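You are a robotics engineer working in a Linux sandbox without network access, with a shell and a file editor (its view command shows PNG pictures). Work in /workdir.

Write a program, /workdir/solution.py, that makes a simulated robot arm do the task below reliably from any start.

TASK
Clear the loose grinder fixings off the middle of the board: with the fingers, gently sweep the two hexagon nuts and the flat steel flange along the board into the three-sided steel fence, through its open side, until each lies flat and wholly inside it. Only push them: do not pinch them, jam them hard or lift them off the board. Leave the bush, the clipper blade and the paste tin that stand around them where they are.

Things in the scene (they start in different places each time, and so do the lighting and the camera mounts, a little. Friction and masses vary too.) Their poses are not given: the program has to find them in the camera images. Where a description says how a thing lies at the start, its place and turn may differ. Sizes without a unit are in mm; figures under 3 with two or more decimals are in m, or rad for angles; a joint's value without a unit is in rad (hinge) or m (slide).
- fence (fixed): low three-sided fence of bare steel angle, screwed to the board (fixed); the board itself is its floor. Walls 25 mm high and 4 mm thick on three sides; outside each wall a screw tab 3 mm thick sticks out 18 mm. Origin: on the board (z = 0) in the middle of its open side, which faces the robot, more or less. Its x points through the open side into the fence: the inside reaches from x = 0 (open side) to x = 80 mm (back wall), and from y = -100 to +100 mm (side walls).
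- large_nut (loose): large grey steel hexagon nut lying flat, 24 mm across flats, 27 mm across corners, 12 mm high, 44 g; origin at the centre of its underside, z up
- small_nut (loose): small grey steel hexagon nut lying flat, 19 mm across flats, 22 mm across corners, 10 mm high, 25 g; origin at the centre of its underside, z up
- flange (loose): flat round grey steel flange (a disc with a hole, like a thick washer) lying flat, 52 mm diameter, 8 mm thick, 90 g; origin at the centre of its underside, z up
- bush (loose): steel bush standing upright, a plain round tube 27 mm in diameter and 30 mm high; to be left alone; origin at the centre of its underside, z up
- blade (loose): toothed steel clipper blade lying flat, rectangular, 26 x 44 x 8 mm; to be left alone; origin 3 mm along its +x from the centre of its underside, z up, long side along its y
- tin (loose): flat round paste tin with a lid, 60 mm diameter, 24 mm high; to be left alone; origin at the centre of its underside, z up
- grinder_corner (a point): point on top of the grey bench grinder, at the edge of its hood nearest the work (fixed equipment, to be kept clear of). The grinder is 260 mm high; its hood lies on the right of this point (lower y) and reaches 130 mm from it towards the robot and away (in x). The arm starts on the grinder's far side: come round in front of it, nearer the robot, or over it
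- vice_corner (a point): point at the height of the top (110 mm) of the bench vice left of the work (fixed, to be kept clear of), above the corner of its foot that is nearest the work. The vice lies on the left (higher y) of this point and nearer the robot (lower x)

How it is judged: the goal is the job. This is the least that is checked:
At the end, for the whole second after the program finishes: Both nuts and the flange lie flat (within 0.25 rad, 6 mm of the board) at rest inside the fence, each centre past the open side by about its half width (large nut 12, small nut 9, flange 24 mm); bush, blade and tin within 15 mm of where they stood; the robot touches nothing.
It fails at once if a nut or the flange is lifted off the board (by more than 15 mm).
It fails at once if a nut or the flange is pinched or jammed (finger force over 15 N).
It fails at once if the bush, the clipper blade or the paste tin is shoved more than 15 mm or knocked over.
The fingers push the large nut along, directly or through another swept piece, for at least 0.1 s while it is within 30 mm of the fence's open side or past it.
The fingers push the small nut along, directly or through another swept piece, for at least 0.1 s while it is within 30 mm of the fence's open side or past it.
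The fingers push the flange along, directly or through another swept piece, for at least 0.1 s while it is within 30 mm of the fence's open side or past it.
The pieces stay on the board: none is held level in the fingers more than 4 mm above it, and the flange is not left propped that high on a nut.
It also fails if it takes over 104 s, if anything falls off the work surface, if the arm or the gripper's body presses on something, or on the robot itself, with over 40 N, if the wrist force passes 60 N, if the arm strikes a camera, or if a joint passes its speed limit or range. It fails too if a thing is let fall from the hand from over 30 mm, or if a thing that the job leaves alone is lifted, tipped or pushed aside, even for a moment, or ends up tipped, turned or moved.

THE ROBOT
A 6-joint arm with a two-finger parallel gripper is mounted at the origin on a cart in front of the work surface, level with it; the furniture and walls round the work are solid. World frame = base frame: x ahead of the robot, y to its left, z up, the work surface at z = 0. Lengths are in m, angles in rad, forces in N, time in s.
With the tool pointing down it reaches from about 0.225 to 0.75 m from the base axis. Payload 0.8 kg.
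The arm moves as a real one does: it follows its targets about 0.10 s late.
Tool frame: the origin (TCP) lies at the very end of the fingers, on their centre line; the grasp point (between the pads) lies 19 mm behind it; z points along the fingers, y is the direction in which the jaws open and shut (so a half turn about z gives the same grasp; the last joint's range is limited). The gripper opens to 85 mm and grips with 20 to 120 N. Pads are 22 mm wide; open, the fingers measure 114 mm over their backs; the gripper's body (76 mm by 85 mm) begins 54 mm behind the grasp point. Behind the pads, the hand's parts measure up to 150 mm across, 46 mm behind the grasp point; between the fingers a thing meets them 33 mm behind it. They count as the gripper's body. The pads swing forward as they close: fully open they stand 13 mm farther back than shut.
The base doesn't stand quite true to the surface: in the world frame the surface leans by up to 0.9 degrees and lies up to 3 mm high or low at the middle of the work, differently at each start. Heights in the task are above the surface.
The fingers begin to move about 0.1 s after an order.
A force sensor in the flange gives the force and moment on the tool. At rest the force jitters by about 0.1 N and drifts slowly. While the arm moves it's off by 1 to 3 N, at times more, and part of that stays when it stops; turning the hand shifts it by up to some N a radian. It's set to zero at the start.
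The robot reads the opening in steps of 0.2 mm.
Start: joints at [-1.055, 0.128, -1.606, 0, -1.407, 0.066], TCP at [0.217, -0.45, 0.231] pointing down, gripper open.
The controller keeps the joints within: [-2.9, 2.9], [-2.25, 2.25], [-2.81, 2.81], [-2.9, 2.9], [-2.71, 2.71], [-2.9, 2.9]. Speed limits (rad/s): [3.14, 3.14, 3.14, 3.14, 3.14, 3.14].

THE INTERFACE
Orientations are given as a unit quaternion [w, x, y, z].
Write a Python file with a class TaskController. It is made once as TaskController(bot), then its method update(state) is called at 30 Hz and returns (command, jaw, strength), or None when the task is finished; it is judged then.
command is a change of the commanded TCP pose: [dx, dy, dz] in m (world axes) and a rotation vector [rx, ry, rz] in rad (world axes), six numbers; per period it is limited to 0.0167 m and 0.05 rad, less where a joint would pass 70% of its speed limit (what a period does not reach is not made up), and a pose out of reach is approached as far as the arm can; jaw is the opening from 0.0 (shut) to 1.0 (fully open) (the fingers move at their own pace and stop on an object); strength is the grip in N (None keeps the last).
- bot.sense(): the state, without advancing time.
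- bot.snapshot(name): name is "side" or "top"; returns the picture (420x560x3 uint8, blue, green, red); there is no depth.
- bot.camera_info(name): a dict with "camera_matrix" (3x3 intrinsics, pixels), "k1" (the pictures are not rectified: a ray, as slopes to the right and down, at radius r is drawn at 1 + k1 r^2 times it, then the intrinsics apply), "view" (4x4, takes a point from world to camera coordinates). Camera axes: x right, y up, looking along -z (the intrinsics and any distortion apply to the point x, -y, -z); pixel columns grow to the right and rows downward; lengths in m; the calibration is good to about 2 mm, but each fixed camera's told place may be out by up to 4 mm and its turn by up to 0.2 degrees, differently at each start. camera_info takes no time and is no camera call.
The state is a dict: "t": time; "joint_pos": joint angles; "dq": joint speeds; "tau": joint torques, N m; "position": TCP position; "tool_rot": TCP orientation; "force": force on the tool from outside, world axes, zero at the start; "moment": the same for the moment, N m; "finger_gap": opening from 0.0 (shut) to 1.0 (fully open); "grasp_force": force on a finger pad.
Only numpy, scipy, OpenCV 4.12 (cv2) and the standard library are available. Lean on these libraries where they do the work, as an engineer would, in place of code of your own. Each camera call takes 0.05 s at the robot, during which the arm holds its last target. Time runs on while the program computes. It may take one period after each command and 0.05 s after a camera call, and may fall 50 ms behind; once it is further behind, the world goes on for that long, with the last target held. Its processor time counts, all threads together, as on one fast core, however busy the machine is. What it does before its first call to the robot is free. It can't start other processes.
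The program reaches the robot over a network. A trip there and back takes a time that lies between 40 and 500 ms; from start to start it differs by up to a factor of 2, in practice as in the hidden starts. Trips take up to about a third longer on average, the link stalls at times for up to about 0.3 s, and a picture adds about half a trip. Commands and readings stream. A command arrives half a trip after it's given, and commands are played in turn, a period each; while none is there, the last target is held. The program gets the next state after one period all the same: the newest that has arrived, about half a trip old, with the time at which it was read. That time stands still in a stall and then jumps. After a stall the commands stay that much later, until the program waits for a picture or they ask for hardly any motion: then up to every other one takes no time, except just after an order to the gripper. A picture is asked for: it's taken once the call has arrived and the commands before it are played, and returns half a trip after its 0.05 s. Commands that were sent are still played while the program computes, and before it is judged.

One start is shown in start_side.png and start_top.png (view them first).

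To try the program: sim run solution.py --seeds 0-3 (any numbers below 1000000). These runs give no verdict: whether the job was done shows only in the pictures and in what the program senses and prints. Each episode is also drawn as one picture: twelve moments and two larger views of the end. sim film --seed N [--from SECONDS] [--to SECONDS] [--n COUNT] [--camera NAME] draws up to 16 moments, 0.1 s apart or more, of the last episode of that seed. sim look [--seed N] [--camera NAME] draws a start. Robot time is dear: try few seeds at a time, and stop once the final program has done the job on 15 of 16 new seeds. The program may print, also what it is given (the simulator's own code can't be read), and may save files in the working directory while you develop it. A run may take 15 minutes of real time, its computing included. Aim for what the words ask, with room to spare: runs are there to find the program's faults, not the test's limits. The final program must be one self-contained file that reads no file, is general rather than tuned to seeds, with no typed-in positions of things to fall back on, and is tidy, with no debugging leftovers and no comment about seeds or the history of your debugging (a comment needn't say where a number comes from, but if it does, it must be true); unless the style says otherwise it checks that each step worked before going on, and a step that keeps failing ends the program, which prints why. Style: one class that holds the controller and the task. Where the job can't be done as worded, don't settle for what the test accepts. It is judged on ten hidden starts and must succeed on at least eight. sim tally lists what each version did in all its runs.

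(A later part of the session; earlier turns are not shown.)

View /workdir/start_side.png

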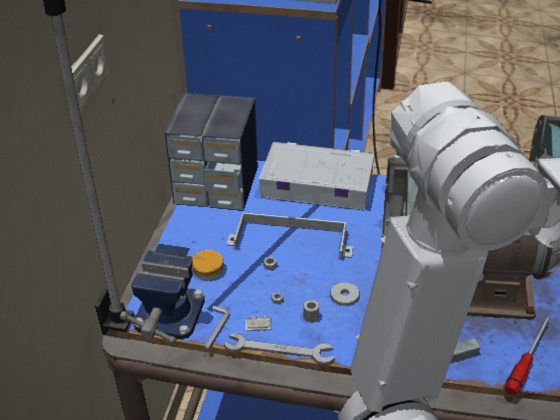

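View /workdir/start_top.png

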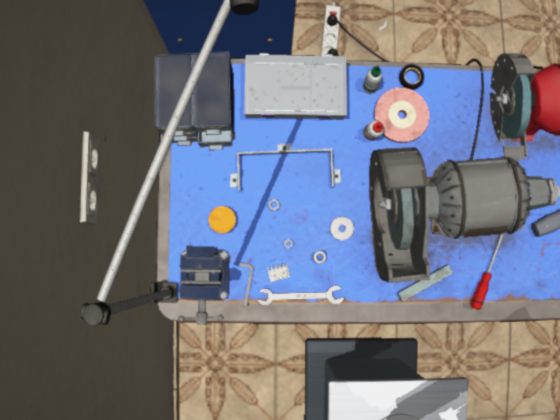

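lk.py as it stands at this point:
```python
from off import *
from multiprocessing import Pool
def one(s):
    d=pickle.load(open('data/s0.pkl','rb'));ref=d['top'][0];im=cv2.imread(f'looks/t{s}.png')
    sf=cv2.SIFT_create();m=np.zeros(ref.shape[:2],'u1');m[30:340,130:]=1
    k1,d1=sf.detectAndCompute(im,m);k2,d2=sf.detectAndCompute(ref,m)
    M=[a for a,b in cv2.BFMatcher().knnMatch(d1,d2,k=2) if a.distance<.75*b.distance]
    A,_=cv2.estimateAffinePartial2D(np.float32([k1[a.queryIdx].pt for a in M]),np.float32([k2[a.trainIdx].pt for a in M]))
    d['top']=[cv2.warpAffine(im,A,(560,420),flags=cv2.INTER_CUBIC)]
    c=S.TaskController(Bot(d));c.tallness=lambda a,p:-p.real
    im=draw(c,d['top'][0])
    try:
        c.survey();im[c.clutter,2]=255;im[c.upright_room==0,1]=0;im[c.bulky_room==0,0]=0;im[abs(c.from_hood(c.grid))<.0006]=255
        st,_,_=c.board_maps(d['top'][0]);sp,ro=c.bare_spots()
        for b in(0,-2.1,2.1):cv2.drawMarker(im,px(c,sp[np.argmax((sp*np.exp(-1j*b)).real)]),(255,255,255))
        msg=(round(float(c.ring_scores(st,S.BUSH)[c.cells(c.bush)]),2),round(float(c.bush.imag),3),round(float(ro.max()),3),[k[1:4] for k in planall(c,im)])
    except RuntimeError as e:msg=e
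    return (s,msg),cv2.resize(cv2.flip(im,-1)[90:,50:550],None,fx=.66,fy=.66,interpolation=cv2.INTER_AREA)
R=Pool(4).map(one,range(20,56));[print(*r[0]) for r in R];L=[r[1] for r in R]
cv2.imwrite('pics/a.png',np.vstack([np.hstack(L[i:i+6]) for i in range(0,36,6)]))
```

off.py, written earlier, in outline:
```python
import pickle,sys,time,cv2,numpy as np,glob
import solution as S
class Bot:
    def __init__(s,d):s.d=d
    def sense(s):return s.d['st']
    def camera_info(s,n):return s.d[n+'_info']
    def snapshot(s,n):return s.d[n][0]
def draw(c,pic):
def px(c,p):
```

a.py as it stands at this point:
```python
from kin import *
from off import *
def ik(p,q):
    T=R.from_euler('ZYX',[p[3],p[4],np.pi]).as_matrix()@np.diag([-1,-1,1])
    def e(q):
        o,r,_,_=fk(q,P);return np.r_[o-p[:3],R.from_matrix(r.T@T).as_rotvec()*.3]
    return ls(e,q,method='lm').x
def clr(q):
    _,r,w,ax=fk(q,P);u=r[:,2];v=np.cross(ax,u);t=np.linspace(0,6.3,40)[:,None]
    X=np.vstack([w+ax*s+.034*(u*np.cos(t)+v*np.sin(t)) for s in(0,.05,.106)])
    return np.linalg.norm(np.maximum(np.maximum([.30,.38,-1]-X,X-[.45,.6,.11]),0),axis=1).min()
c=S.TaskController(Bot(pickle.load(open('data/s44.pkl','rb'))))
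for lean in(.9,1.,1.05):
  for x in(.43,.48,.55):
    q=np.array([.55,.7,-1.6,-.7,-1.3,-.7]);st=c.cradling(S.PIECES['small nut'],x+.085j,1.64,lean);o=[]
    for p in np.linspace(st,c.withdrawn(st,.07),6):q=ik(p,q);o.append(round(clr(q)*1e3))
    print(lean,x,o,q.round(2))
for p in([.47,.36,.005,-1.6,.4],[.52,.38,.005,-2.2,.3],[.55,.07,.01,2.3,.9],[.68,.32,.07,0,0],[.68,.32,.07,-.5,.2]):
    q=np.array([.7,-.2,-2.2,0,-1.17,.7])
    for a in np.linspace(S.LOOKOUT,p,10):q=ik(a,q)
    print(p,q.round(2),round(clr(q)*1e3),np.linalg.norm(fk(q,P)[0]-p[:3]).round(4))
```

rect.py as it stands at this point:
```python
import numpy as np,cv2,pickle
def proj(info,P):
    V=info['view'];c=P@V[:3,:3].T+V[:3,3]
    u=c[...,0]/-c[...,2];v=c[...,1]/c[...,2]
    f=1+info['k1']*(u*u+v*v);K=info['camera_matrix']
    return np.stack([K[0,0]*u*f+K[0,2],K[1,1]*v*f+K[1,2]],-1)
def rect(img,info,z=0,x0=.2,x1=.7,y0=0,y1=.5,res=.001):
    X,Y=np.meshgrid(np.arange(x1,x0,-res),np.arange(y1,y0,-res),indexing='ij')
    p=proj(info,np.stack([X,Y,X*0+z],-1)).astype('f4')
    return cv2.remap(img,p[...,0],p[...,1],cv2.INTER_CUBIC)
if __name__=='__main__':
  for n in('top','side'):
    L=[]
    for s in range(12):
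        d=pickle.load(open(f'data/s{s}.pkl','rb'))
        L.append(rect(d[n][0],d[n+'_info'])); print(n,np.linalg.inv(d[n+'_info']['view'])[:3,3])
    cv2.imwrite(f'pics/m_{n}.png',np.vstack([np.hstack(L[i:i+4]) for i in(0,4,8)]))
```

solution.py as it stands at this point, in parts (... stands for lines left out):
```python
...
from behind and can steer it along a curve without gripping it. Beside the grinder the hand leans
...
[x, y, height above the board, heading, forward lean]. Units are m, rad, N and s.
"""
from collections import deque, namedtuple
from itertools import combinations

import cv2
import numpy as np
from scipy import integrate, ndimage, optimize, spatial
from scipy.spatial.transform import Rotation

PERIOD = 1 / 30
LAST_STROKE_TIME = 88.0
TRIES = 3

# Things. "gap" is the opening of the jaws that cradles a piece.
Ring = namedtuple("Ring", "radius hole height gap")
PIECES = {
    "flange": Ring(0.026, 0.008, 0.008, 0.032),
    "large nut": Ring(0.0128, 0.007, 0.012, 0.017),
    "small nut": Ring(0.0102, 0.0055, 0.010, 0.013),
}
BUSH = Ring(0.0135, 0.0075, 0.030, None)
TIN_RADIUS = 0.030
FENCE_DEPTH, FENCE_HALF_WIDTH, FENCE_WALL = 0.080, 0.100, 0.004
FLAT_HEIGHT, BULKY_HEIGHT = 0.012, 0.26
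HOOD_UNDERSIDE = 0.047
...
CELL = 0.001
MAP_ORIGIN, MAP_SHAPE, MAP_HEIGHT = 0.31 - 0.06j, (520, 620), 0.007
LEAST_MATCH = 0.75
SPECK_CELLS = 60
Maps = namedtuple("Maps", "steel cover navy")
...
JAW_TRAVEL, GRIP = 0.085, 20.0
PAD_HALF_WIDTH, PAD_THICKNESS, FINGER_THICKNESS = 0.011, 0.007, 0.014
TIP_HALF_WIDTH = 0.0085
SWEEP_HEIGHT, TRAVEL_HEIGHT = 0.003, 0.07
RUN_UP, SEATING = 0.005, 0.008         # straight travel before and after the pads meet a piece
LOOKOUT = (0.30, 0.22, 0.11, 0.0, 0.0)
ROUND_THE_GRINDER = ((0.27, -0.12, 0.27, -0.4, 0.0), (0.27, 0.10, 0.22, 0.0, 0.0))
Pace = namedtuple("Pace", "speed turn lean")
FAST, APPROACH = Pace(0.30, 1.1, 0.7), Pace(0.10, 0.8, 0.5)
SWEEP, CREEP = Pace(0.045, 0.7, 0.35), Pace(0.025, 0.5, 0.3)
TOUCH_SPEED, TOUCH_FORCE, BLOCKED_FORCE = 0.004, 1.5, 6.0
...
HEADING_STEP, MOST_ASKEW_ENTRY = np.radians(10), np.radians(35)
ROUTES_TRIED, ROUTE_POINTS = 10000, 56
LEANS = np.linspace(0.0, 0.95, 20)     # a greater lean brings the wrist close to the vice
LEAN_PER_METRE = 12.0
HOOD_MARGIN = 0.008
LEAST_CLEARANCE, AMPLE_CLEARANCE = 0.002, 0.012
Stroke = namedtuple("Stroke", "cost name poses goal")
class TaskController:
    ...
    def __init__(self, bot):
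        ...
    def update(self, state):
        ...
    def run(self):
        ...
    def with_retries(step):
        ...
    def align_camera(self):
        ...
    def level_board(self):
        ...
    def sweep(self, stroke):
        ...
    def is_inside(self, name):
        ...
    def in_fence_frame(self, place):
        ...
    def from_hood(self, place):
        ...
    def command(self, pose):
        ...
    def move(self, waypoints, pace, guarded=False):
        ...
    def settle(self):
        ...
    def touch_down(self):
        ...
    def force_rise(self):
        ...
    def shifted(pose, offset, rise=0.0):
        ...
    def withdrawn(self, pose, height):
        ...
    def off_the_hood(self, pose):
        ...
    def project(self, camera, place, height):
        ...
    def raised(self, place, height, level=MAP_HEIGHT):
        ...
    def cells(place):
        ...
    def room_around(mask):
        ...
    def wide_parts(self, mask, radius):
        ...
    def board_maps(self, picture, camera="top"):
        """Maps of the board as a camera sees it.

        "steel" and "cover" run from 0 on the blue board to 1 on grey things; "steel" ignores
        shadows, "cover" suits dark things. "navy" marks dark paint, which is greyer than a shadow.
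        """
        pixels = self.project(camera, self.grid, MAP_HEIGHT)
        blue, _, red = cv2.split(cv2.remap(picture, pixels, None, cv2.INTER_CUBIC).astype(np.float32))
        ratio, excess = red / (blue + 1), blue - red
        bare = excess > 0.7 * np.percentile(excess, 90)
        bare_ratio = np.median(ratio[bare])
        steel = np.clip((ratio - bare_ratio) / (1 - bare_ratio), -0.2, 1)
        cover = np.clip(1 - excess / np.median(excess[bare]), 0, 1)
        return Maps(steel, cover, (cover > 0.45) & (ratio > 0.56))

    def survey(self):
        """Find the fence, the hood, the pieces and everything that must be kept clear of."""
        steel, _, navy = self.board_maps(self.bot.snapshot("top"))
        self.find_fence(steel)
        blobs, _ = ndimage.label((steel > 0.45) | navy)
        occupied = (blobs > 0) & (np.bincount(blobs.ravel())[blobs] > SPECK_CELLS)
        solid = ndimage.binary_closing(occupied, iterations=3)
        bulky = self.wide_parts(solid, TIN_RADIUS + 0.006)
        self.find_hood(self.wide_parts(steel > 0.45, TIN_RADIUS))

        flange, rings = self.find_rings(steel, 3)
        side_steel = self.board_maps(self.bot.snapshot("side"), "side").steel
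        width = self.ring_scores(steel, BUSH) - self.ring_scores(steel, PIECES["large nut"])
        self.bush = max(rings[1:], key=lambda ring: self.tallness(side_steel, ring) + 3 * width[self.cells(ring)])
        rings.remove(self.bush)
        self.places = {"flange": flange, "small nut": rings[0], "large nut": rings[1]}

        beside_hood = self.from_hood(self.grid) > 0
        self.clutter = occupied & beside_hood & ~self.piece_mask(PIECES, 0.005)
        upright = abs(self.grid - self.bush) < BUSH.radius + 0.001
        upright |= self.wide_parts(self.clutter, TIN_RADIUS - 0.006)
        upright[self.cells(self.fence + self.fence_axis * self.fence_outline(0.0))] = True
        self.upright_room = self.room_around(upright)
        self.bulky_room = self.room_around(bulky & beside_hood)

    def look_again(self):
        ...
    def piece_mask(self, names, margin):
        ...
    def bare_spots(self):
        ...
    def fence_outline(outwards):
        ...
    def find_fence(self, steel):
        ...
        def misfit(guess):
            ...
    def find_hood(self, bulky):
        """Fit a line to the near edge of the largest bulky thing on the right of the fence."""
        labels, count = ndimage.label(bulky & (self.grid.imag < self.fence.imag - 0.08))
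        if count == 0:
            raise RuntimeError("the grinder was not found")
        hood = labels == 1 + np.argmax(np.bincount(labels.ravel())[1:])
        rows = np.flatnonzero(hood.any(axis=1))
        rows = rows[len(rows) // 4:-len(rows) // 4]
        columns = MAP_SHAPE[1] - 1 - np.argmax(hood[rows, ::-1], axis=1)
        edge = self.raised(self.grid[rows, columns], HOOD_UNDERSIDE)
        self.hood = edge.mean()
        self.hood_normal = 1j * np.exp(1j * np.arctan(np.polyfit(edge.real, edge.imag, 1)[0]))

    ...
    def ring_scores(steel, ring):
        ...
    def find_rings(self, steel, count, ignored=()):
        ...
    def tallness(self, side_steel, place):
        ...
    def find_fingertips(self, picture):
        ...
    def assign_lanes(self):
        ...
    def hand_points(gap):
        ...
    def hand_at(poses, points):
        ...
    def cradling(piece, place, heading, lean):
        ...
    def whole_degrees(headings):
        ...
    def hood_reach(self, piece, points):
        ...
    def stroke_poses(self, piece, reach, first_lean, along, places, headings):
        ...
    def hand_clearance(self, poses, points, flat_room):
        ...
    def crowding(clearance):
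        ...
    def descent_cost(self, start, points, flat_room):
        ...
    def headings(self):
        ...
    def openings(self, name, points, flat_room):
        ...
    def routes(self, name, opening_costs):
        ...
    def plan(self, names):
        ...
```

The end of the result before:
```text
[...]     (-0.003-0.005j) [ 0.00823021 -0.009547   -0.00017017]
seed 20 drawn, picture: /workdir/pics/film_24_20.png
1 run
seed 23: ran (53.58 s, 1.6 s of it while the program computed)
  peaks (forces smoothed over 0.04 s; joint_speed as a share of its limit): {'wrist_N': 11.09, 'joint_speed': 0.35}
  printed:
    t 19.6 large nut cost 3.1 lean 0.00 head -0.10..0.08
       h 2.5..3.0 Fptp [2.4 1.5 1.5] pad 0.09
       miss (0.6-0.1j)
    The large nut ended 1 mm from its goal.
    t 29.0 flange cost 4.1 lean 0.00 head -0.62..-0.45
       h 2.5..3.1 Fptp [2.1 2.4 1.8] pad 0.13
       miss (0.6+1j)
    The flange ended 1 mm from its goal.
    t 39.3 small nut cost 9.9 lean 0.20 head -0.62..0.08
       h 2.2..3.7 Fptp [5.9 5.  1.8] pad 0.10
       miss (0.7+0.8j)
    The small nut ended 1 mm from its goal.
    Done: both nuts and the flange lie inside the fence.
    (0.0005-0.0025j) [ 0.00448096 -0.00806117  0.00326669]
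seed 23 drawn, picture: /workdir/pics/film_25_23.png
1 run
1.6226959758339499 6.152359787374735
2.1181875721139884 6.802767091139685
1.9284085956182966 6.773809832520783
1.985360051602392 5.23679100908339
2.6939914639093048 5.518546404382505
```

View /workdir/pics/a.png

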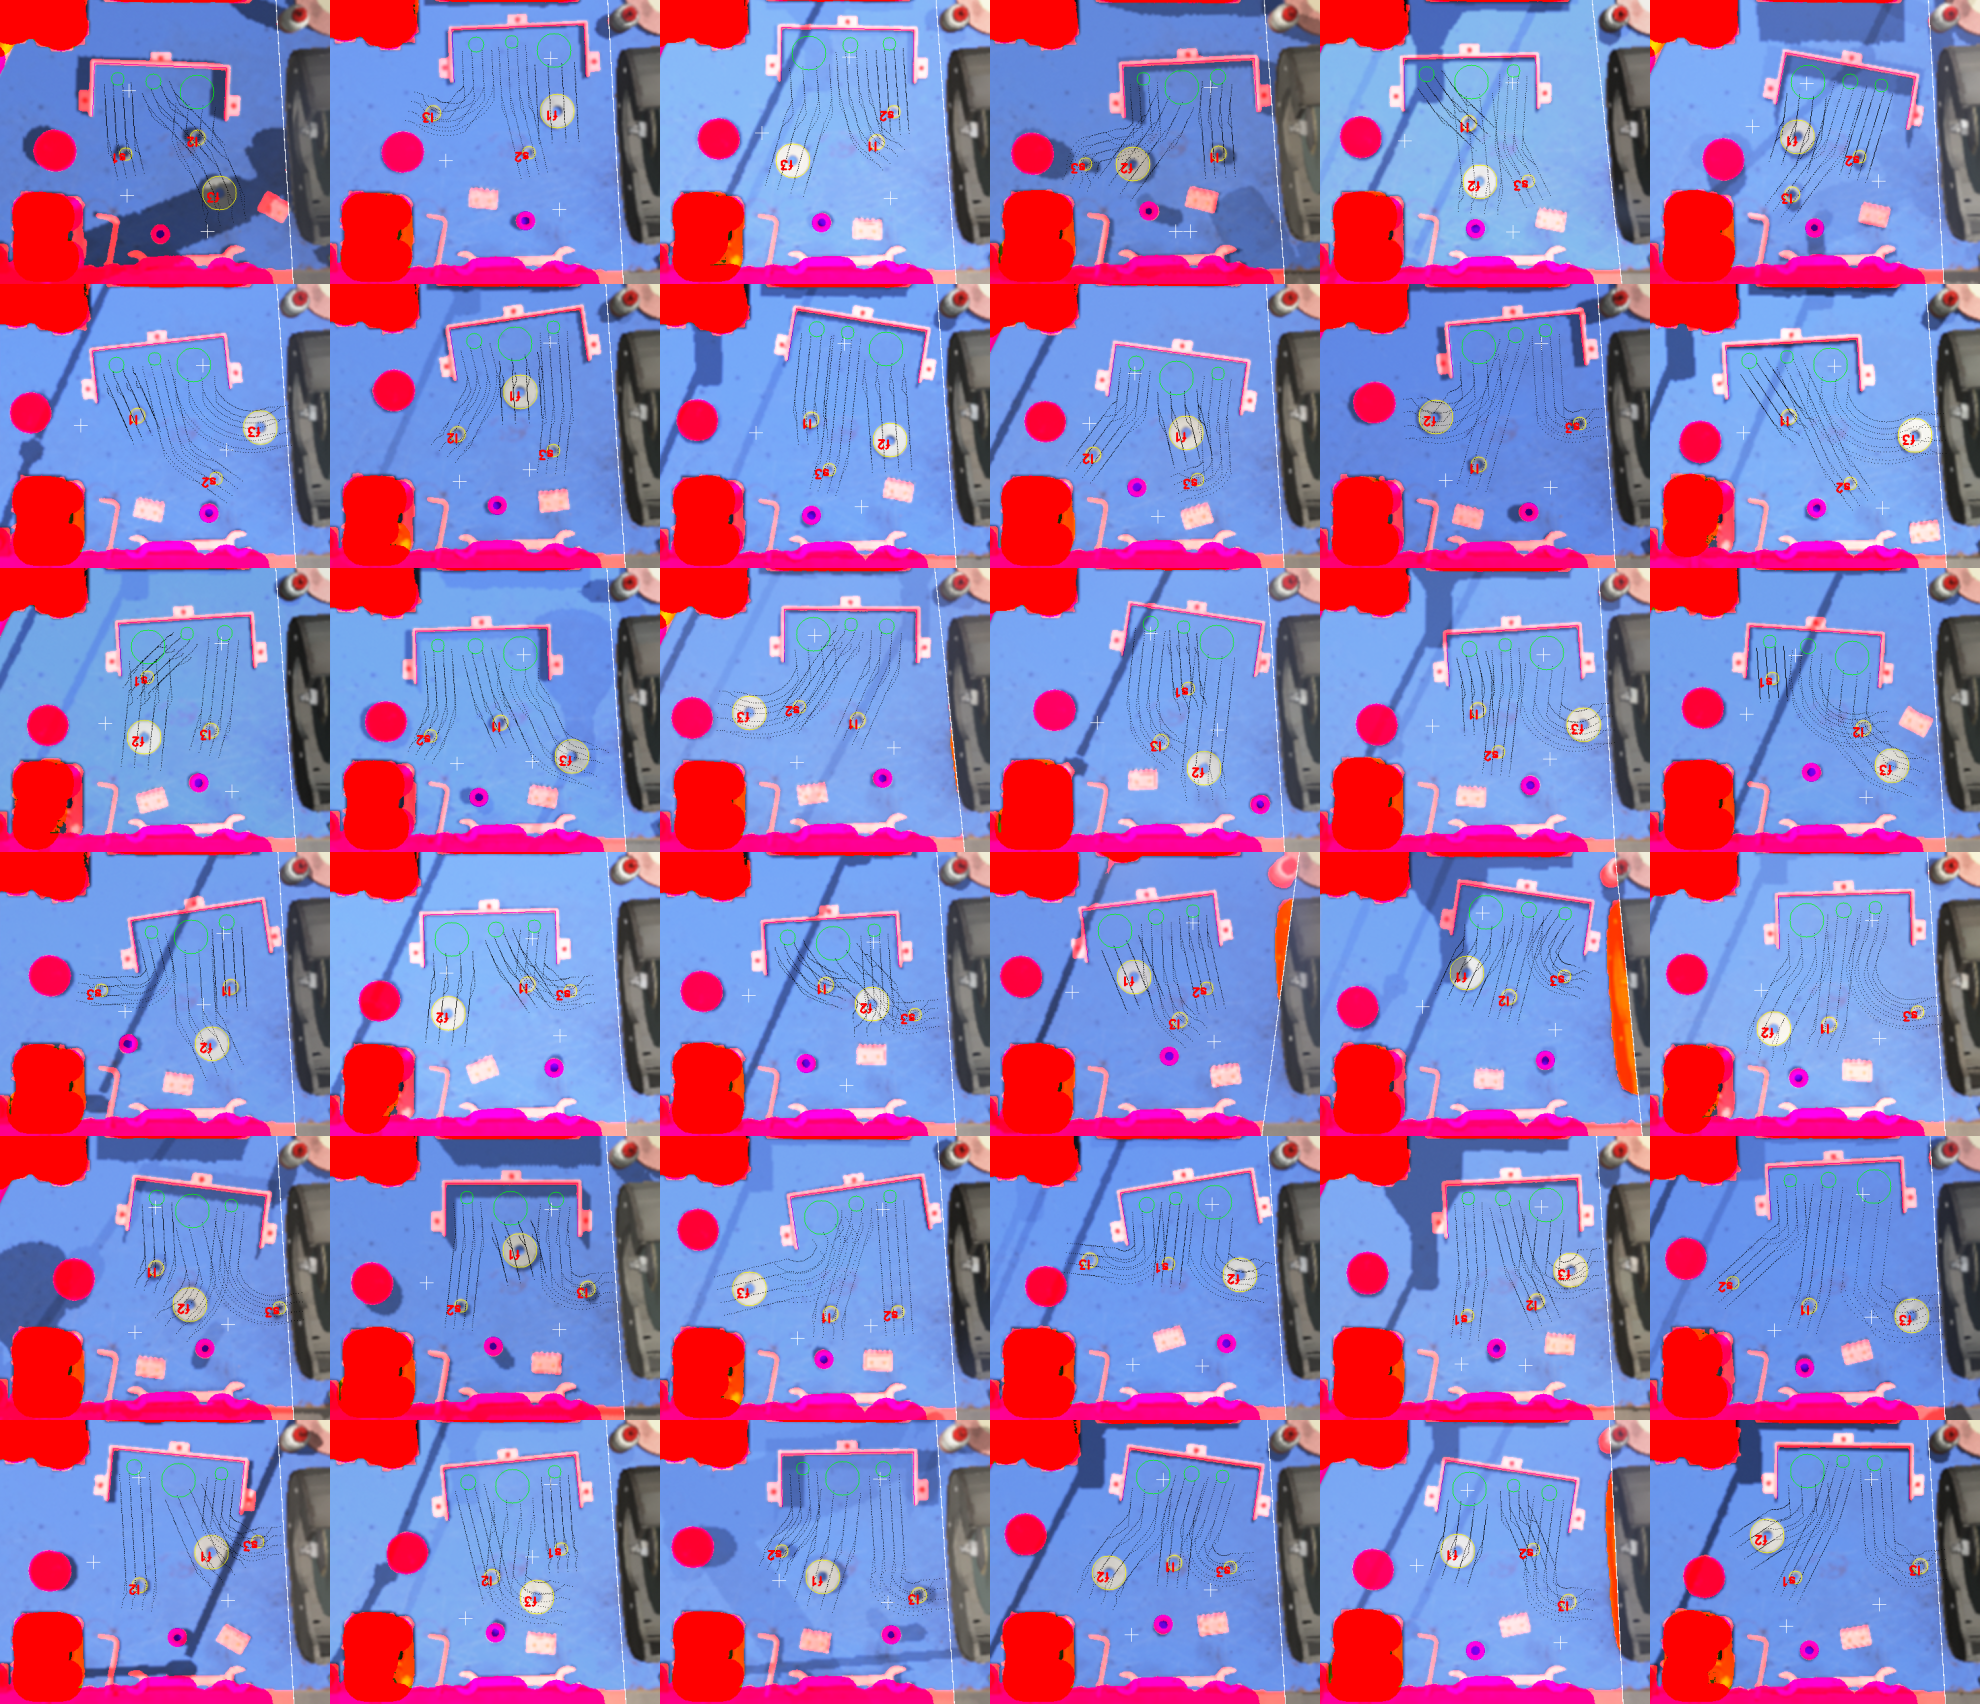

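```bash
cd /workdir; python3 - <<'E'
s=open('solution.py').read()
def r(a,b):
    global s
    assert s.count(a)==1,a
    s=s.replace(a,b)
r("self.find_hood(self.wide_parts(steel > 0.45, TIN_RADIUS))","self.find_hood(bulky)")
r("(cover > 0.45) & (ratio > 0.56))","((cover > 0.5) & (ratio > 0.54)) | (cover > 0.7))")
r('''        self.hood = edge.mean()
        self.hood_normal = 1j * np.exp(1j * np.arctan(np.polyfit(edge.real, edge.imag, 1)[0]))
''','''        slope, intercept = stats.siegelslopes(edge.imag, edge.real)
        self.hood, self.hood_normal = 1j * intercept, 1j * np.exp(1j * np.arctan(slope))
''')
r("optimize, spatial\n","optimize, spatial, stats\n")
open('solution.py','w').write(s)
E
sed -i 's/msg=(round/msg=("%.4f %.3f"%(-c.from_hood(.54),np.angle(c.hood_normal)),round/' lk.py; export OMP_NUM_THREADS=1; python3 lk.py | cut -c1-28 | paste - - - -
cat > a.py <<'E'
from off import *
for s in [*range(12),20,35,44]:
    d=pickle.load(open(f'data/s{s}.pkl','rb'));c=S.TaskController(Bot(d));c.survey();print(s,'%.4f %.3f'%(-c.from_hood(.54),np.angle(c.hood_normal)),c.bulky_room[c.cells(.44+.33j)],[k[2] for k in planall(c)])
E
python3 a.py
```

View /workdir/pics/a.png

```bash
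cd /workdir; sed -n 1,350p solution.py; awk 'length>120' solution.py
```

```text
20 ('0.0812 1.592', 0.98, 0.	21 ('0.0791 1.626', 0.98, 0.	22 ('0.0776 1.634', 0.97, 0.	23 ('0.0806 1.651', 0.96, 0.
24 ('0.0778 1.647', 0.97, 0.	25 ('0.0777 1.626', 0.97, 0.	26 ('0.0777 1.640', 0.98, 0.	27 ('0.0788 1.636', 0.98, 0.
28 ('0.0773 1.639', 0.98, 0.	29 ('0.0791 1.635', 0.98, 0.	30 ('0.0777 1.630', 0.97, 0.	31 ('0.0775 1.637', 0.96, 0.
32 ('0.0787 1.642', 0.97, 0.	33 ('0.0775 1.637', 0.97, 0.	34 ('0.0768 1.634', 0.98, 0.	35 ('0.0791 1.635', 0.98, 0.
36 ('0.0773 1.629', 0.97, 0.	37 ('0.0782 1.637', 0.98, 0.	38 ('0.0776 1.635', 0.95, 0.	39 ('0.0770 1.640', 0.97, 0.
40 ('0.0776 1.640', 0.97, 0.	41 ('0.0791 1.640', 0.99, 0.	42 ('0.0766 1.642', 0.98, 0.	43 ('0.0777 1.632', 0.95, 0.
44 ('0.0793 1.629', 0.96, 0.	45 ('0.0788 1.635', 0.98, 0.	46 ('0.0766 1.628', 0.97, 0.	47 ('0.0775 1.635', 0.99, 0.
48 ('0.0785 1.632', 0.96, 0.	49 ('0.0775 1.628', 0.98, 0.	50 ('0.0786 1.632', 0.97, 0.	51 ('0.0780 1.638', 0.96, 0.
52 ('0.0787 1.637', 0.96, 0.	53 ('0.0774 1.632', 0.98, 0.	54 ('0.0784 1.638', 0.99, 0.	55 ('0.0776 1.632', 0.98, 0.
0 0.0777 1.632 0.059316292 [13.0, 20.4, 11.0]
1 0.0837 1.636 0.06292249 [13.8, 11.6, 10.5]
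2 0.0789 1.631 0.05872559 [27.0, 10.8, 12.0]
3 0.0743 1.637 0.052937996 [25.8, 12.0, 9.2]
4 0.0792 1.644 0.060725592 [22.0, 8.6, 11.0]
5 0.0781 1.637 0.058922492 [11.0, 22.5, 11.8]
6 0.0748 1.637 0.056331795 [12.0, 26.0, 8.9]
7 0.0781 1.642 0.057725593 [11.0, 22.0, 9.2]
8 0.0769 1.634 0.057922494 [13.0, 25.0, 12.5]
9 0.0787 1.636 0.059725594 [9.8, 15.0, 10.7]
10 0.0802 1.637 0.061119393 [27.8, 12.0, 11.9]
11 0.0780 1.638 0.057725593 [20.8, 5.8, 10.5]
20 0.0744 1.613 0.06151319 [13.0, 15.9, 13.0]
35 0.0783 1.635 0.06031629 [26.2, 19.7, 12.0]
44 0.0785 1.633 0.05652869 [13.0, 9.0, 2.3]
```

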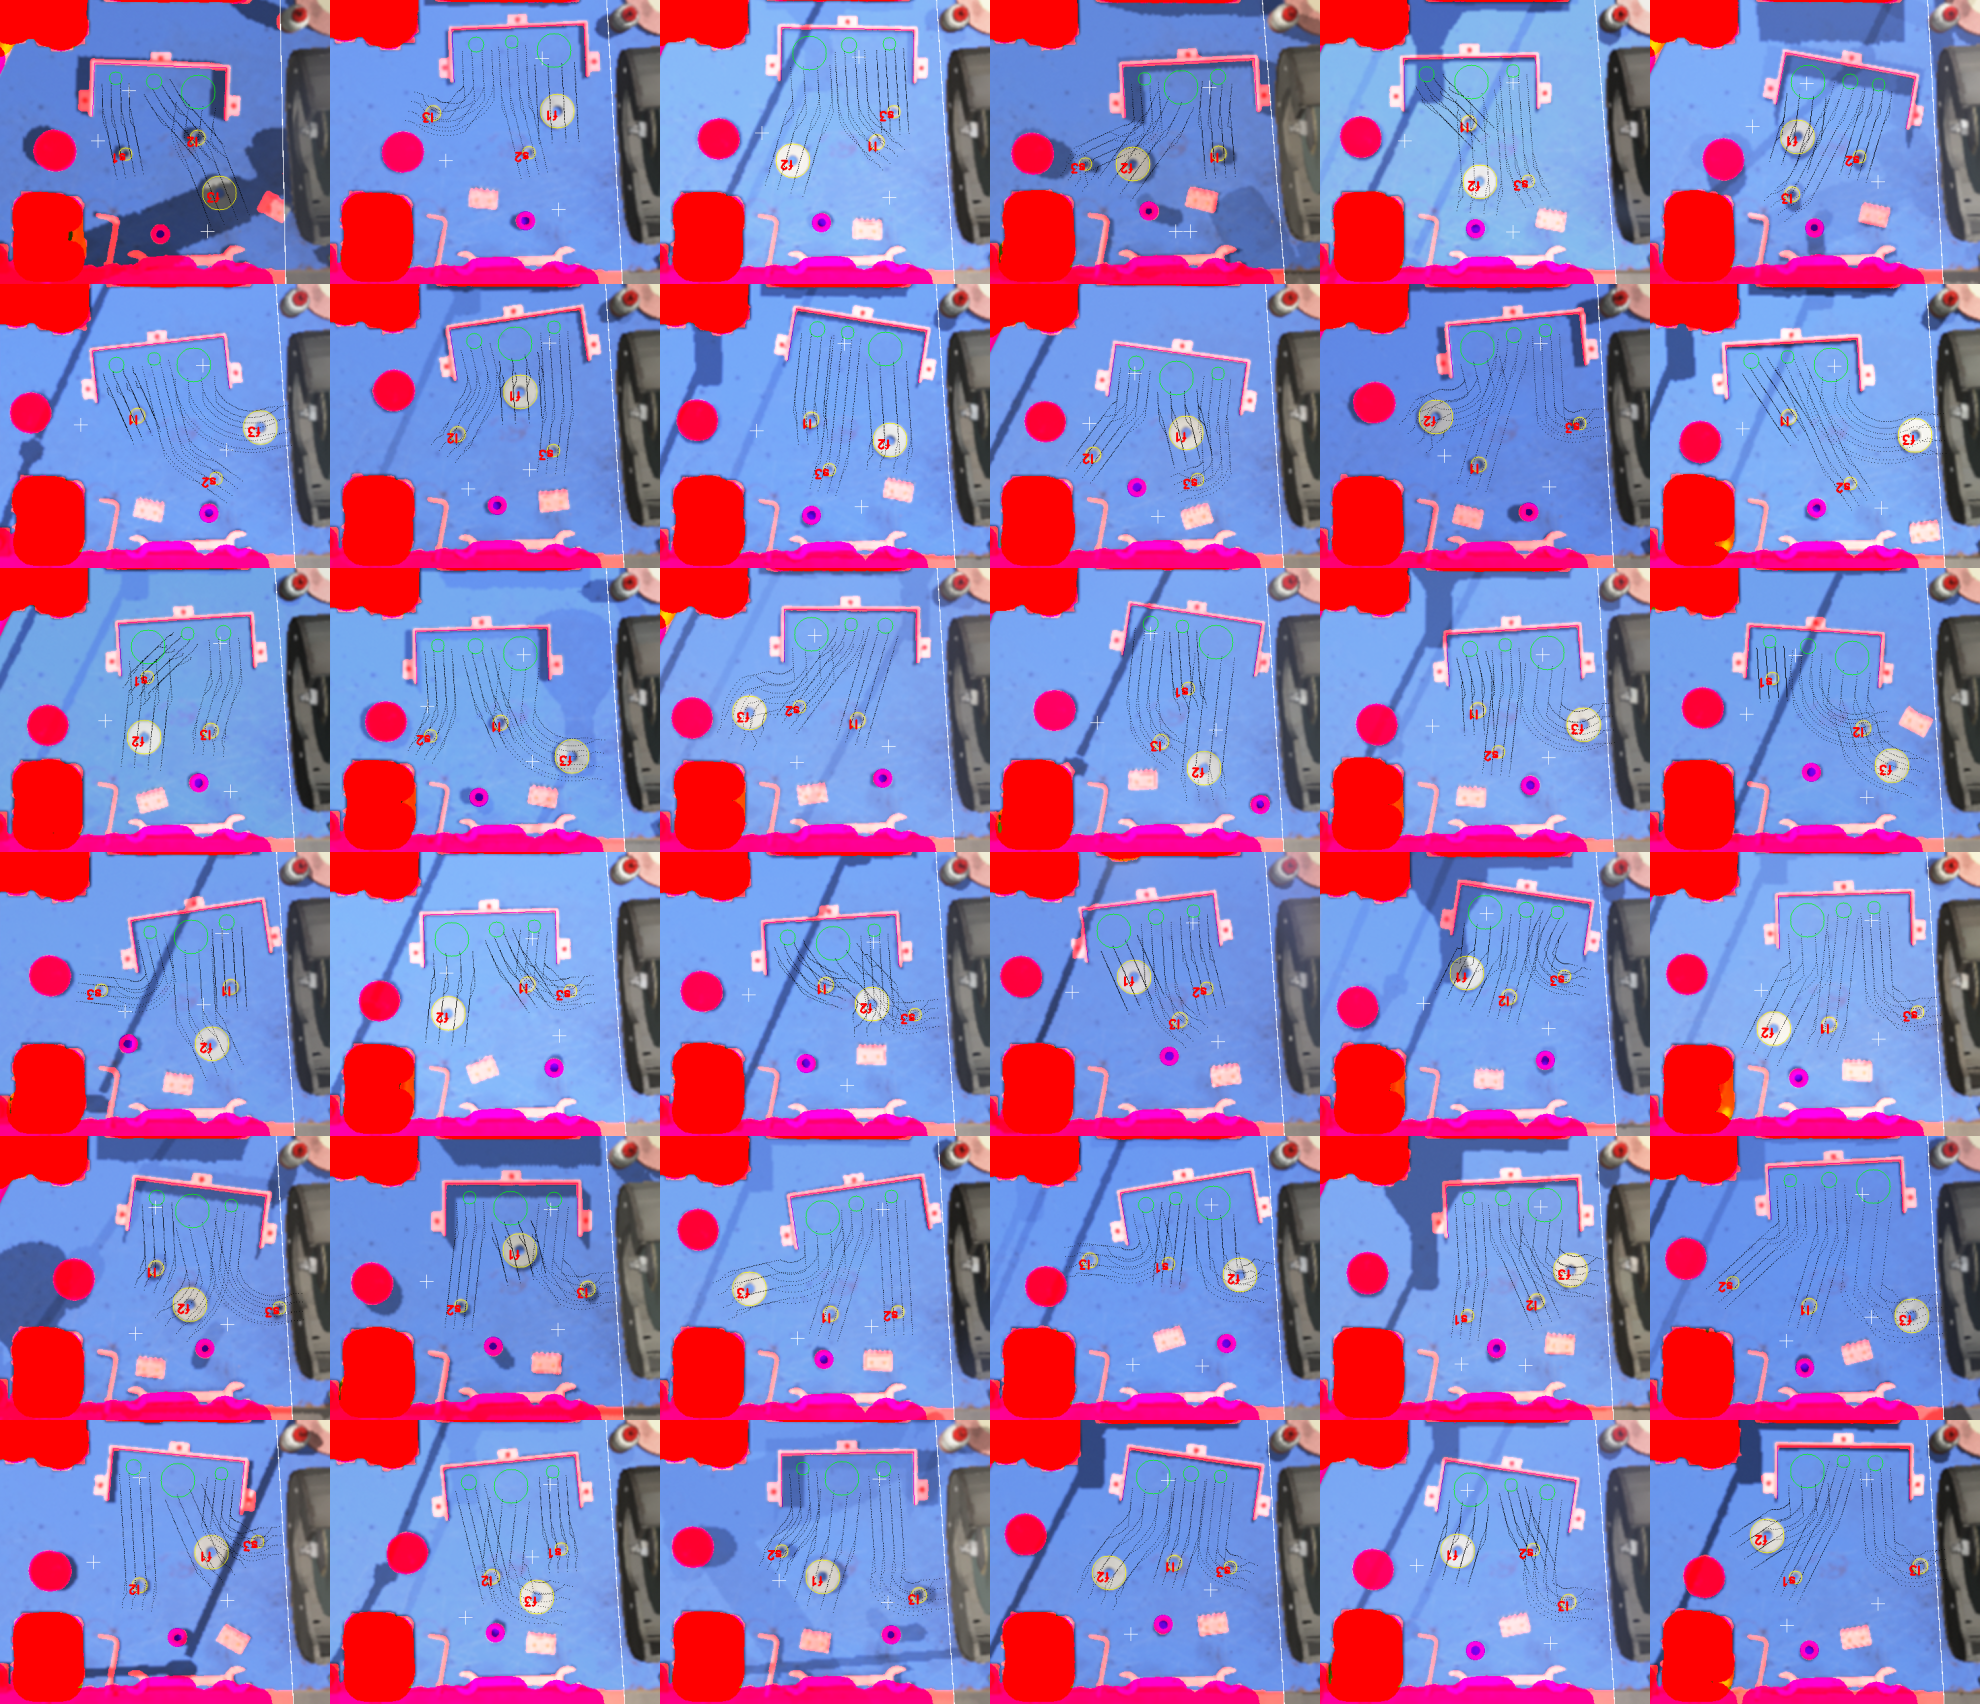

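```text
"""Sweep two nuts and a flange into a three-sided fence.

The jaws stand open by less than a piece's width, so the edges of the two pads cradle the piece
from behind and can steer it along a curve without gripping it. Beside the grinder the hand leans
over the piece, so that only the fingers reach under the hood.

Places on the board are complex numbers x + iy, as the top camera sees them. A hand pose is
[x, y, height above the board, heading, forward lean]. Units are m, rad, N and s.
"""
from collections import deque, namedtuple
from itertools import combinations

import cv2
import numpy as np
from scipy import integrate, ndimage, optimize, spatial, stats
from scipy.spatial.transform import Rotation

PERIOD = 1 / 30
LAST_STROKE_TIME = 88.0
TRIES = 3

# Things. "gap" is the opening of the jaws that cradles a piece.
Ring = namedtuple("Ring", "radius hole height gap")
PIECES = {
    "flange": Ring(0.026, 0.008, 0.008, 0.032),
    "large nut": Ring(0.0128, 0.007, 0.012, 0.017),
    "small nut": Ring(0.0102, 0.0055, 0.010, 0.013),
}
BUSH = Ring(0.0135, 0.0075, 0.030, None)
TIN_RADIUS = 0.030
FENCE_DEPTH, FENCE_HALF_WIDTH, FENCE_WALL = 0.080, 0.100, 0.004
FLAT_HEIGHT, BULKY_HEIGHT = 0.012, 0.26
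HOOD_UNDERSIDE = 0.047

# Map of the part of the bench that is searched.
CELL = 0.001
MAP_ORIGIN, MAP_SHAPE, MAP_HEIGHT = 0.31 - 0.06j, (520, 620), 0.007
LEAST_MATCH = 0.75
SPECK_CELLS = 60
Maps = namedtuple("Maps", "steel cover navy")

# Hand and motion.
JAW_TRAVEL, GRIP = 0.085, 20.0
PAD_HALF_WIDTH, PAD_THICKNESS, FINGER_THICKNESS = 0.011, 0.007, 0.014
TIP_HALF_WIDTH = 0.0085
SWEEP_HEIGHT, TRAVEL_HEIGHT = 0.003, 0.07
RUN_UP, SEATING = 0.005, 0.008         # straight travel before and after the pads meet a piece
LOOKOUT = (0.30, 0.22, 0.11, 0.0, 0.0)
ROUND_THE_GRINDER = ((0.27, -0.12, 0.27, -0.4, 0.0), (0.27, 0.10, 0.22, 0.0, 0.0))
Pace = namedtuple("Pace", "speed turn lean")
FAST, APPROACH = Pace(0.30, 1.1, 0.7), Pace(0.10, 0.8, 0.5)
SWEEP, CREEP = Pace(0.045, 0.7, 0.35), Pace(0.025, 0.5, 0.3)
TOUCH_SPEED, TOUCH_FORCE, BLOCKED_FORCE = 0.004, 1.5, 6.0

# Planning.
HEADING_STEP, MOST_ASKEW_ENTRY = np.radians(10), np.radians(35)
ROUTES_TRIED, ROUTE_POINTS = 10000, 56
LEANS = np.linspace(0.0, 0.95, 20)     # a greater lean brings the wrist close to the vice
LEAN_PER_METRE = 12.0
HOOD_MARGIN = 0.008
LEAST_CLEARANCE, AMPLE_CLEARANCE = 0.002, 0.012
Stroke = namedtuple("Stroke", "cost name poses goal")


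class TaskController:
    """Runs the task as a generator that yields one command per control period."""

    def __init__(self, bot):
        rows, columns = np.indices(MAP_SHAPE)
        self.grid = MAP_ORIGIN + CELL * (rows + 1j * columns)
        self.bot = bot
        self.cameras = {name: bot.camera_info(name) for name in ("top", "side")}
        self.state = bot.sense()
        self.forces = deque(maxlen=24)
        self.sent_position = np.array(self.state["position"])
        self.sent_rotation = Rotation.from_quat(np.roll(self.state["tool_rot"], -1))
        ahead = self.sent_rotation.apply([1, 0, 0])
        self.pose = np.r_[self.sent_position, np.arctan2(ahead[1], ahead[0]), 0.0]
        self.gap = PIECES["large nut"].gap
        self.camera_error = 0j         # where the top camera sees a point, less where it is
        self.board = np.zeros(3)       # the board's height is board @ (x, y, 1)
        self.fence = self.fence_axis = self.hood = self.hood_normal = self.bush = None
        self.clutter = self.bulky_room = self.upright_room = None
        self.places, self.lanes = {}, {}
        self.task = self.run()

    def update(self, state):
        self.state = state
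        self.forces.append(state["force"])
        try:
            return next(self.task), self.gap / JAW_TRAVEL, GRIP
        except StopIteration:
            print("Done: both nuts and the flange lie inside the fence.")
        except RuntimeError as reason:
            print(f"Stopped: {reason}.")
        return None

    # ------------------------------------------------------------------ task

    def run(self):
        self.with_retries(self.survey)
        yield from self.move([*ROUND_THE_GRINDER, LOOKOUT], FAST)
        yield from self.align_camera()
        yield from self.level_board()
        self.assign_lanes()
        strokes = dict.fromkeys(PIECES, 0)
        while outside := [name for name in PIECES if not self.is_inside(name)]:
            if self.state["t"] > LAST_STROKE_TIME:
                raise RuntimeError(f"no time is left for the {' and the '.join(outside)}")
            stroke = self.plan(outside)
            if strokes[stroke.name] == TRIES:
                raise RuntimeError(f"the {stroke.name} is still outside after {TRIES} strokes")
            strokes[stroke.name] += 1
            yield from self.sweep(stroke)
            self.with_retries(self.look_again)
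            miss = abs(self.places[stroke.name] - stroke.goal)
            print(f"The {stroke.name} ended {1000 * miss:.0f} mm from its goal.")

    @staticmethod
    def with_retries(step):
        for _ in range(TRIES - 1):
            try:
                return step()
            except RuntimeError as reason:
                print(f"Looking again: {reason}.")
        return step()

    def align_camera(self):
        """Show the fingertips to the top camera over bare board to learn the camera's error."""
        spots, room = self.bare_spots()
        for _ in range(TRIES):
            spot = spots[np.argmax(room)]
            room[abs(spots - spot) < 0.03] = 0
            place = self.raised(spot, TRAVEL_HEIGHT)
            yield from self.move([(place.real, place.imag, TRAVEL_HEIGHT, 0.0, -0.55)], FAST)
            yield from self.settle()
            error, match = self.find_fingertips(self.bot.snapshot("top"))
            if match > LEAST_MATCH:
                self.camera_error = error
                self.pose[:2] += error.real, error.imag
                return
        raise RuntimeError("the top camera does not show the fingertips")

    def level_board(self):
        """Touch the board at three bare spots far apart and lay a plane through them."""
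        spots, _ = self.bare_spots()
        rim = spots[spatial.ConvexHull(np.c_[spots.real, spots.imag]).vertices]
        triangles = np.array(list(combinations(rim, 3)))
        a, b, c = triangles.T
        widest = triangles[np.argmax(abs(((b - a) * np.conj(c - a)).imag))]
        touches = []
        for spot in sorted(widest, key=lambda spot: abs(spot - complex(*self.pose[:2]))):
            above = (spot.real, spot.imag, TRAVEL_HEIGHT, 0.0, 0.0)
            highest = min((z + 0.016 * abs(spot - complex(x, y)) for x, y, z in touches),
                          default=0.006)
            yield from self.move([above], FAST)
            yield from self.move([(spot.real, spot.imag, highest + 0.003, 0.0, 0.0)], APPROACH)
            yield from self.settle()
            touches.append((spot.real, spot.imag, (yield from self.touch_down())))
            yield from self.move([above], FAST)
        x, y, z = np.transpose(touches)
        board = np.linalg.lstsq(np.c_[x, y, np.ones(3)], z, rcond=None)[0]
        if np.hypot(*board[:2]) > 0.03:
            raise RuntimeError("the three touches do not fit a nearly level board")
        self.board = board
        self.pose[2] -= board @ (*self.pose[:2], 1.0)

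    def sweep(self, stroke):
        """Come down behind the piece, push it along the stroke and go back to the lookout."""
        self.gap = PIECES[stroke.name].gap
        start = stroke.poses[0]
        entry = self.withdrawn(start, TRAVEL_HEIGHT)
        yield from self.move([self.off_the_hood(entry)], FAST)
        yield from self.move([entry, self.withdrawn(start, start[2] + 0.018)], APPROACH)
        yield from self.settle()
        if abs(self.state["finger_gap"] * JAW_TRAVEL - self.gap) > 0.002:
            raise RuntimeError("the jaws did not reach their opening")
        if ((yield from self.move([start], CREEP, guarded=True))
                and (yield from self.move(stroke.poses, SWEEP, guarded=True))):
            yield from self.move([self.shifted(self.pose, -RUN_UP * np.exp(1j * self.pose[3]))], SWEEP)
        else:
            print(f"The stroke for the {stroke.name} met resistance and was broken off.")
        clear = self.withdrawn(self.pose, TRAVEL_HEIGHT)
        yield from self.move([clear], APPROACH)
        yield from self.move([self.off_the_hood(clear), LOOKOUT], FAST)

    def is_inside(self, name):
        place, radius = self.in_fence_frame(self.places[name]), PIECES[name].radius
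        return radius + 0.006 < place.real < FENCE_DEPTH and abs(place.imag) < FENCE_HALF_WIDTH

    def in_fence_frame(self, place):
        return (place - self.fence) / self.fence_axis

    def from_hood(self, place):
        """Signed distance from the upright plane of the hood's face."""
        return ((place - self.hood) / self.hood_normal).real

    # ---------------------------------------------------------------- motion

    def command(self, pose):
        """The command that takes the arm's target to a hand pose."""
        x, y, height, heading, lean = self.pose = np.array(pose, float)
        position = np.array([x - self.camera_error.real, y - self.camera_error.imag,
                             height + self.board @ (x, y, 1.0)])
        rotation = Rotation.from_euler("ZYX", [heading, lean, np.pi])
        step = np.r_[position - self.sent_position, (rotation * self.sent_rotation.inv()).as_rotvec()]
        self.sent_position, self.sent_rotation = position, rotation
        return step

    def move(self, waypoints, pace, guarded=False):
        """Glide through hand poses. A guarded move backs off and returns False if it is blocked."""
        poses = np.vstack([self.pose, waypoints])
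        steps = np.diff(poses, axis=0)
        durations = np.max([np.linalg.norm(steps[:, :3], axis=1) / pace.speed,
                            abs(steps[:, 3]) / pace.turn, abs(steps[:, 4]) / pace.lean], axis=0)
        times = np.r_[0.0, np.cumsum(durations + 1e-6)]
        ramp = 6 if pace is FAST else 4
        ticks = PERIOD * np.arange(-ramp, np.ceil(times[-1] / PERIOD) + ramp + 1)
        track = np.column_stack([np.interp(ticks, times, column) for column in poses.T])
        track = ndimage.uniform_filter1d(track, 2 * ramp + 1, axis=0, mode="nearest")
        sent = []
        for pose in track:
            yield self.command(pose)
            sent.append(self.sent_position)
            load = max(np.linalg.norm(self.force_rise()), self.state["grasp_force"])
            if guarded and load > BLOCKED_FORCE:
                reached = np.argmin(np.linalg.norm(np.array(sent) - self.state["position"], axis=1))
                for earlier in track[max(reached - 4, 0):len(sent):3][::-1]:
                    yield self.command(earlier)
                return False
        return True

    def settle(self):
        """Wait until the arm rests at its target, making up any motion that was cut short."""
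        for _ in range(TRIES):
            moving_at = self.state["t"]
            deadline = moving_at + 3.0
            while self.state["t"] < min(moving_at + 1.0, deadline):
                yield np.zeros(6)
                error = self.state["position"] - self.sent_position
                rotation = Rotation.from_quat(np.roll(self.state["tool_rot"], -1))
                twist = (rotation * self.sent_rotation.inv()).magnitude()
                if np.abs(self.state["dq"]).max() > 0.015:
                    moving_at = self.state["t"]
                elif np.linalg.norm(error) < 0.002 and twist < 0.02:
                    self.sent_position = self.sent_position + error / 2
                    return
            target = self.pose
            self.pose = np.r_[target[:3] + error, rotation.as_euler("ZYX")[:2]]
            self.sent_position, self.sent_rotation = self.sent_position + error, rotation
            yield from self.move([target], CREEP, guarded=True)
        raise RuntimeError("the arm does not reach its target")

    def touch_down(self):
        """Lower the fingers until they feel the board; returns its height."""
        for _ in range(round(6.0 / PERIOD)):
            height, pose = self.state["position"][2], self.pose.copy()
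            if self.force_rise()[2] > TOUCH_FORCE and self.state["grasp_force"] > 0.1:
                pose[2] = height
                yield self.command(pose)
                return height
            # The target's lead is bounded so that a stalled link cannot build up force.
            pose[2] = max(pose[2] - TOUCH_SPEED * PERIOD, height - 0.003)
            yield self.command(pose)
        raise RuntimeError("the fingers did not feel the board")

    def force_rise(self):
        """Wrist force less its recent level, which carries the sensor's drift."""
        return self.state["force"] - np.median(self.forces, axis=0)

    @staticmethod
    def shifted(pose, offset, rise=0.0):
        return pose + np.array([offset.real, offset.imag, rise, 0.0, 0.0])

    def withdrawn(self, pose, height):
        """The pose drawn back along the fingers to a given height."""
        rise = height - pose[2]
        return self.shifted(pose, rise * np.tan(pose[4]) * np.exp(1j * pose[3]), rise)

    def off_the_hood(self, pose):
        """The nearest pose at which the hand can turn freely beside the hood."""
        lacking = max(0.085 - self.from_hood(complex(*pose[:2])), 0.0)
        return self.shifted(pose, lacking * self.hood_normal)

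    # ---------------------------------------------------------------- vision

    def project(self, camera, place, height):
        """Pixels (column, row) at which places at given heights are drawn."""
        info = self.cameras[camera]
        view, matrix = np.asarray(info["view"]), np.asarray(info["camera_matrix"])
        points = np.stack(np.broadcast_arrays(place.real, place.imag, height), axis=-1)
        local = (points @ view[:3, :3].T + view[:3, 3]) * (1, -1, -1)
        slopes = local[..., :2] / local[..., 2:]
        slopes *= 1 + info["k1"] * np.sum(slopes ** 2, axis=-1, keepdims=True)
        return (slopes @ matrix[:2, :2].T + matrix[:2, 2]).astype(np.float32)

    def raised(self, place, height, level=MAP_HEIGHT):
        """Follow the top camera's ray through a place at some level to another height."""
        x, y, z = np.linalg.inv(self.cameras["top"]["view"])[:3, 3]
        return complex(x, y) + (place - complex(x, y)) * (z - height) / (z - level)

    @staticmethod
    def cells(place):
        """Map row and column of places."""
        index = (np.asarray(place) - MAP_ORIGIN) / CELL
        return (np.clip(np.rint(index.real).astype(int), 0, MAP_SHAPE[0] - 1),
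                np.clip(np.rint(index.imag).astype(int), 0, MAP_SHAPE[1] - 1))

    @staticmethod
    def room_around(mask):
        """Distance of each map cell from a mask."""
        return CELL * cv2.distanceTransform((~mask).astype(np.uint8), cv2.DIST_L2, 5)

    def wide_parts(self, mask, radius):
        """The parts of a mask into which a disc of this radius fits."""
        return self.room_around(self.room_around(~mask) > radius) <= radius

    def board_maps(self, picture, camera="top"):
        """Maps of the board as a camera sees it.

        "steel" and "cover" run from 0 on the blue board to 1 on grey things; "steel" ignores
        shadows, "cover" suits dark things. "navy" marks dark paint, which is greyer than a shadow.
        """
        pixels = self.project(camera, self.grid, MAP_HEIGHT)
        blue, _, red = cv2.split(cv2.remap(picture, pixels, None, cv2.INTER_CUBIC).astype(np.float32))
        ratio, excess = red / (blue + 1), blue - red
        bare = excess > 0.7 * np.percentile(excess, 90)
        bare_ratio = np.median(ratio[bare])
        steel = np.clip((ratio - bare_ratio) / (1 - bare_ratio), -0.2, 1)
        cover = np.clip(1 - excess / np.median(excess[bare]), 0, 1)
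        return Maps(steel, cover, ((cover > 0.5) & (ratio > 0.54)) | (cover > 0.7))

    def survey(self):
        """Find the fence, the hood, the pieces and everything that must be kept clear of."""
        steel, _, navy = self.board_maps(self.bot.snapshot("top"))
        self.find_fence(steel)
        blobs, _ = ndimage.label((steel > 0.45) | navy)
        occupied = (blobs > 0) & (np.bincount(blobs.ravel())[blobs] > SPECK_CELLS)
        solid = ndimage.binary_closing(occupied, iterations=3)
        bulky = self.wide_parts(solid, TIN_RADIUS + 0.006)
        self.find_hood(bulky)

        flange, rings = self.find_rings(steel, 3)
        side_steel = self.board_maps(self.bot.snapshot("side"), "side").steel
        width = self.ring_scores(steel, BUSH) - self.ring_scores(steel, PIECES["large nut"])
        self.bush = max(rings[1:], key=lambda ring: self.tallness(side_steel, ring) + 3 * width[self.cells(ring)])
        rings.remove(self.bush)
        self.places = {"flange": flange, "small nut": rings[0], "large nut": rings[1]}

        beside_hood = self.from_hood(self.grid) > 0
```

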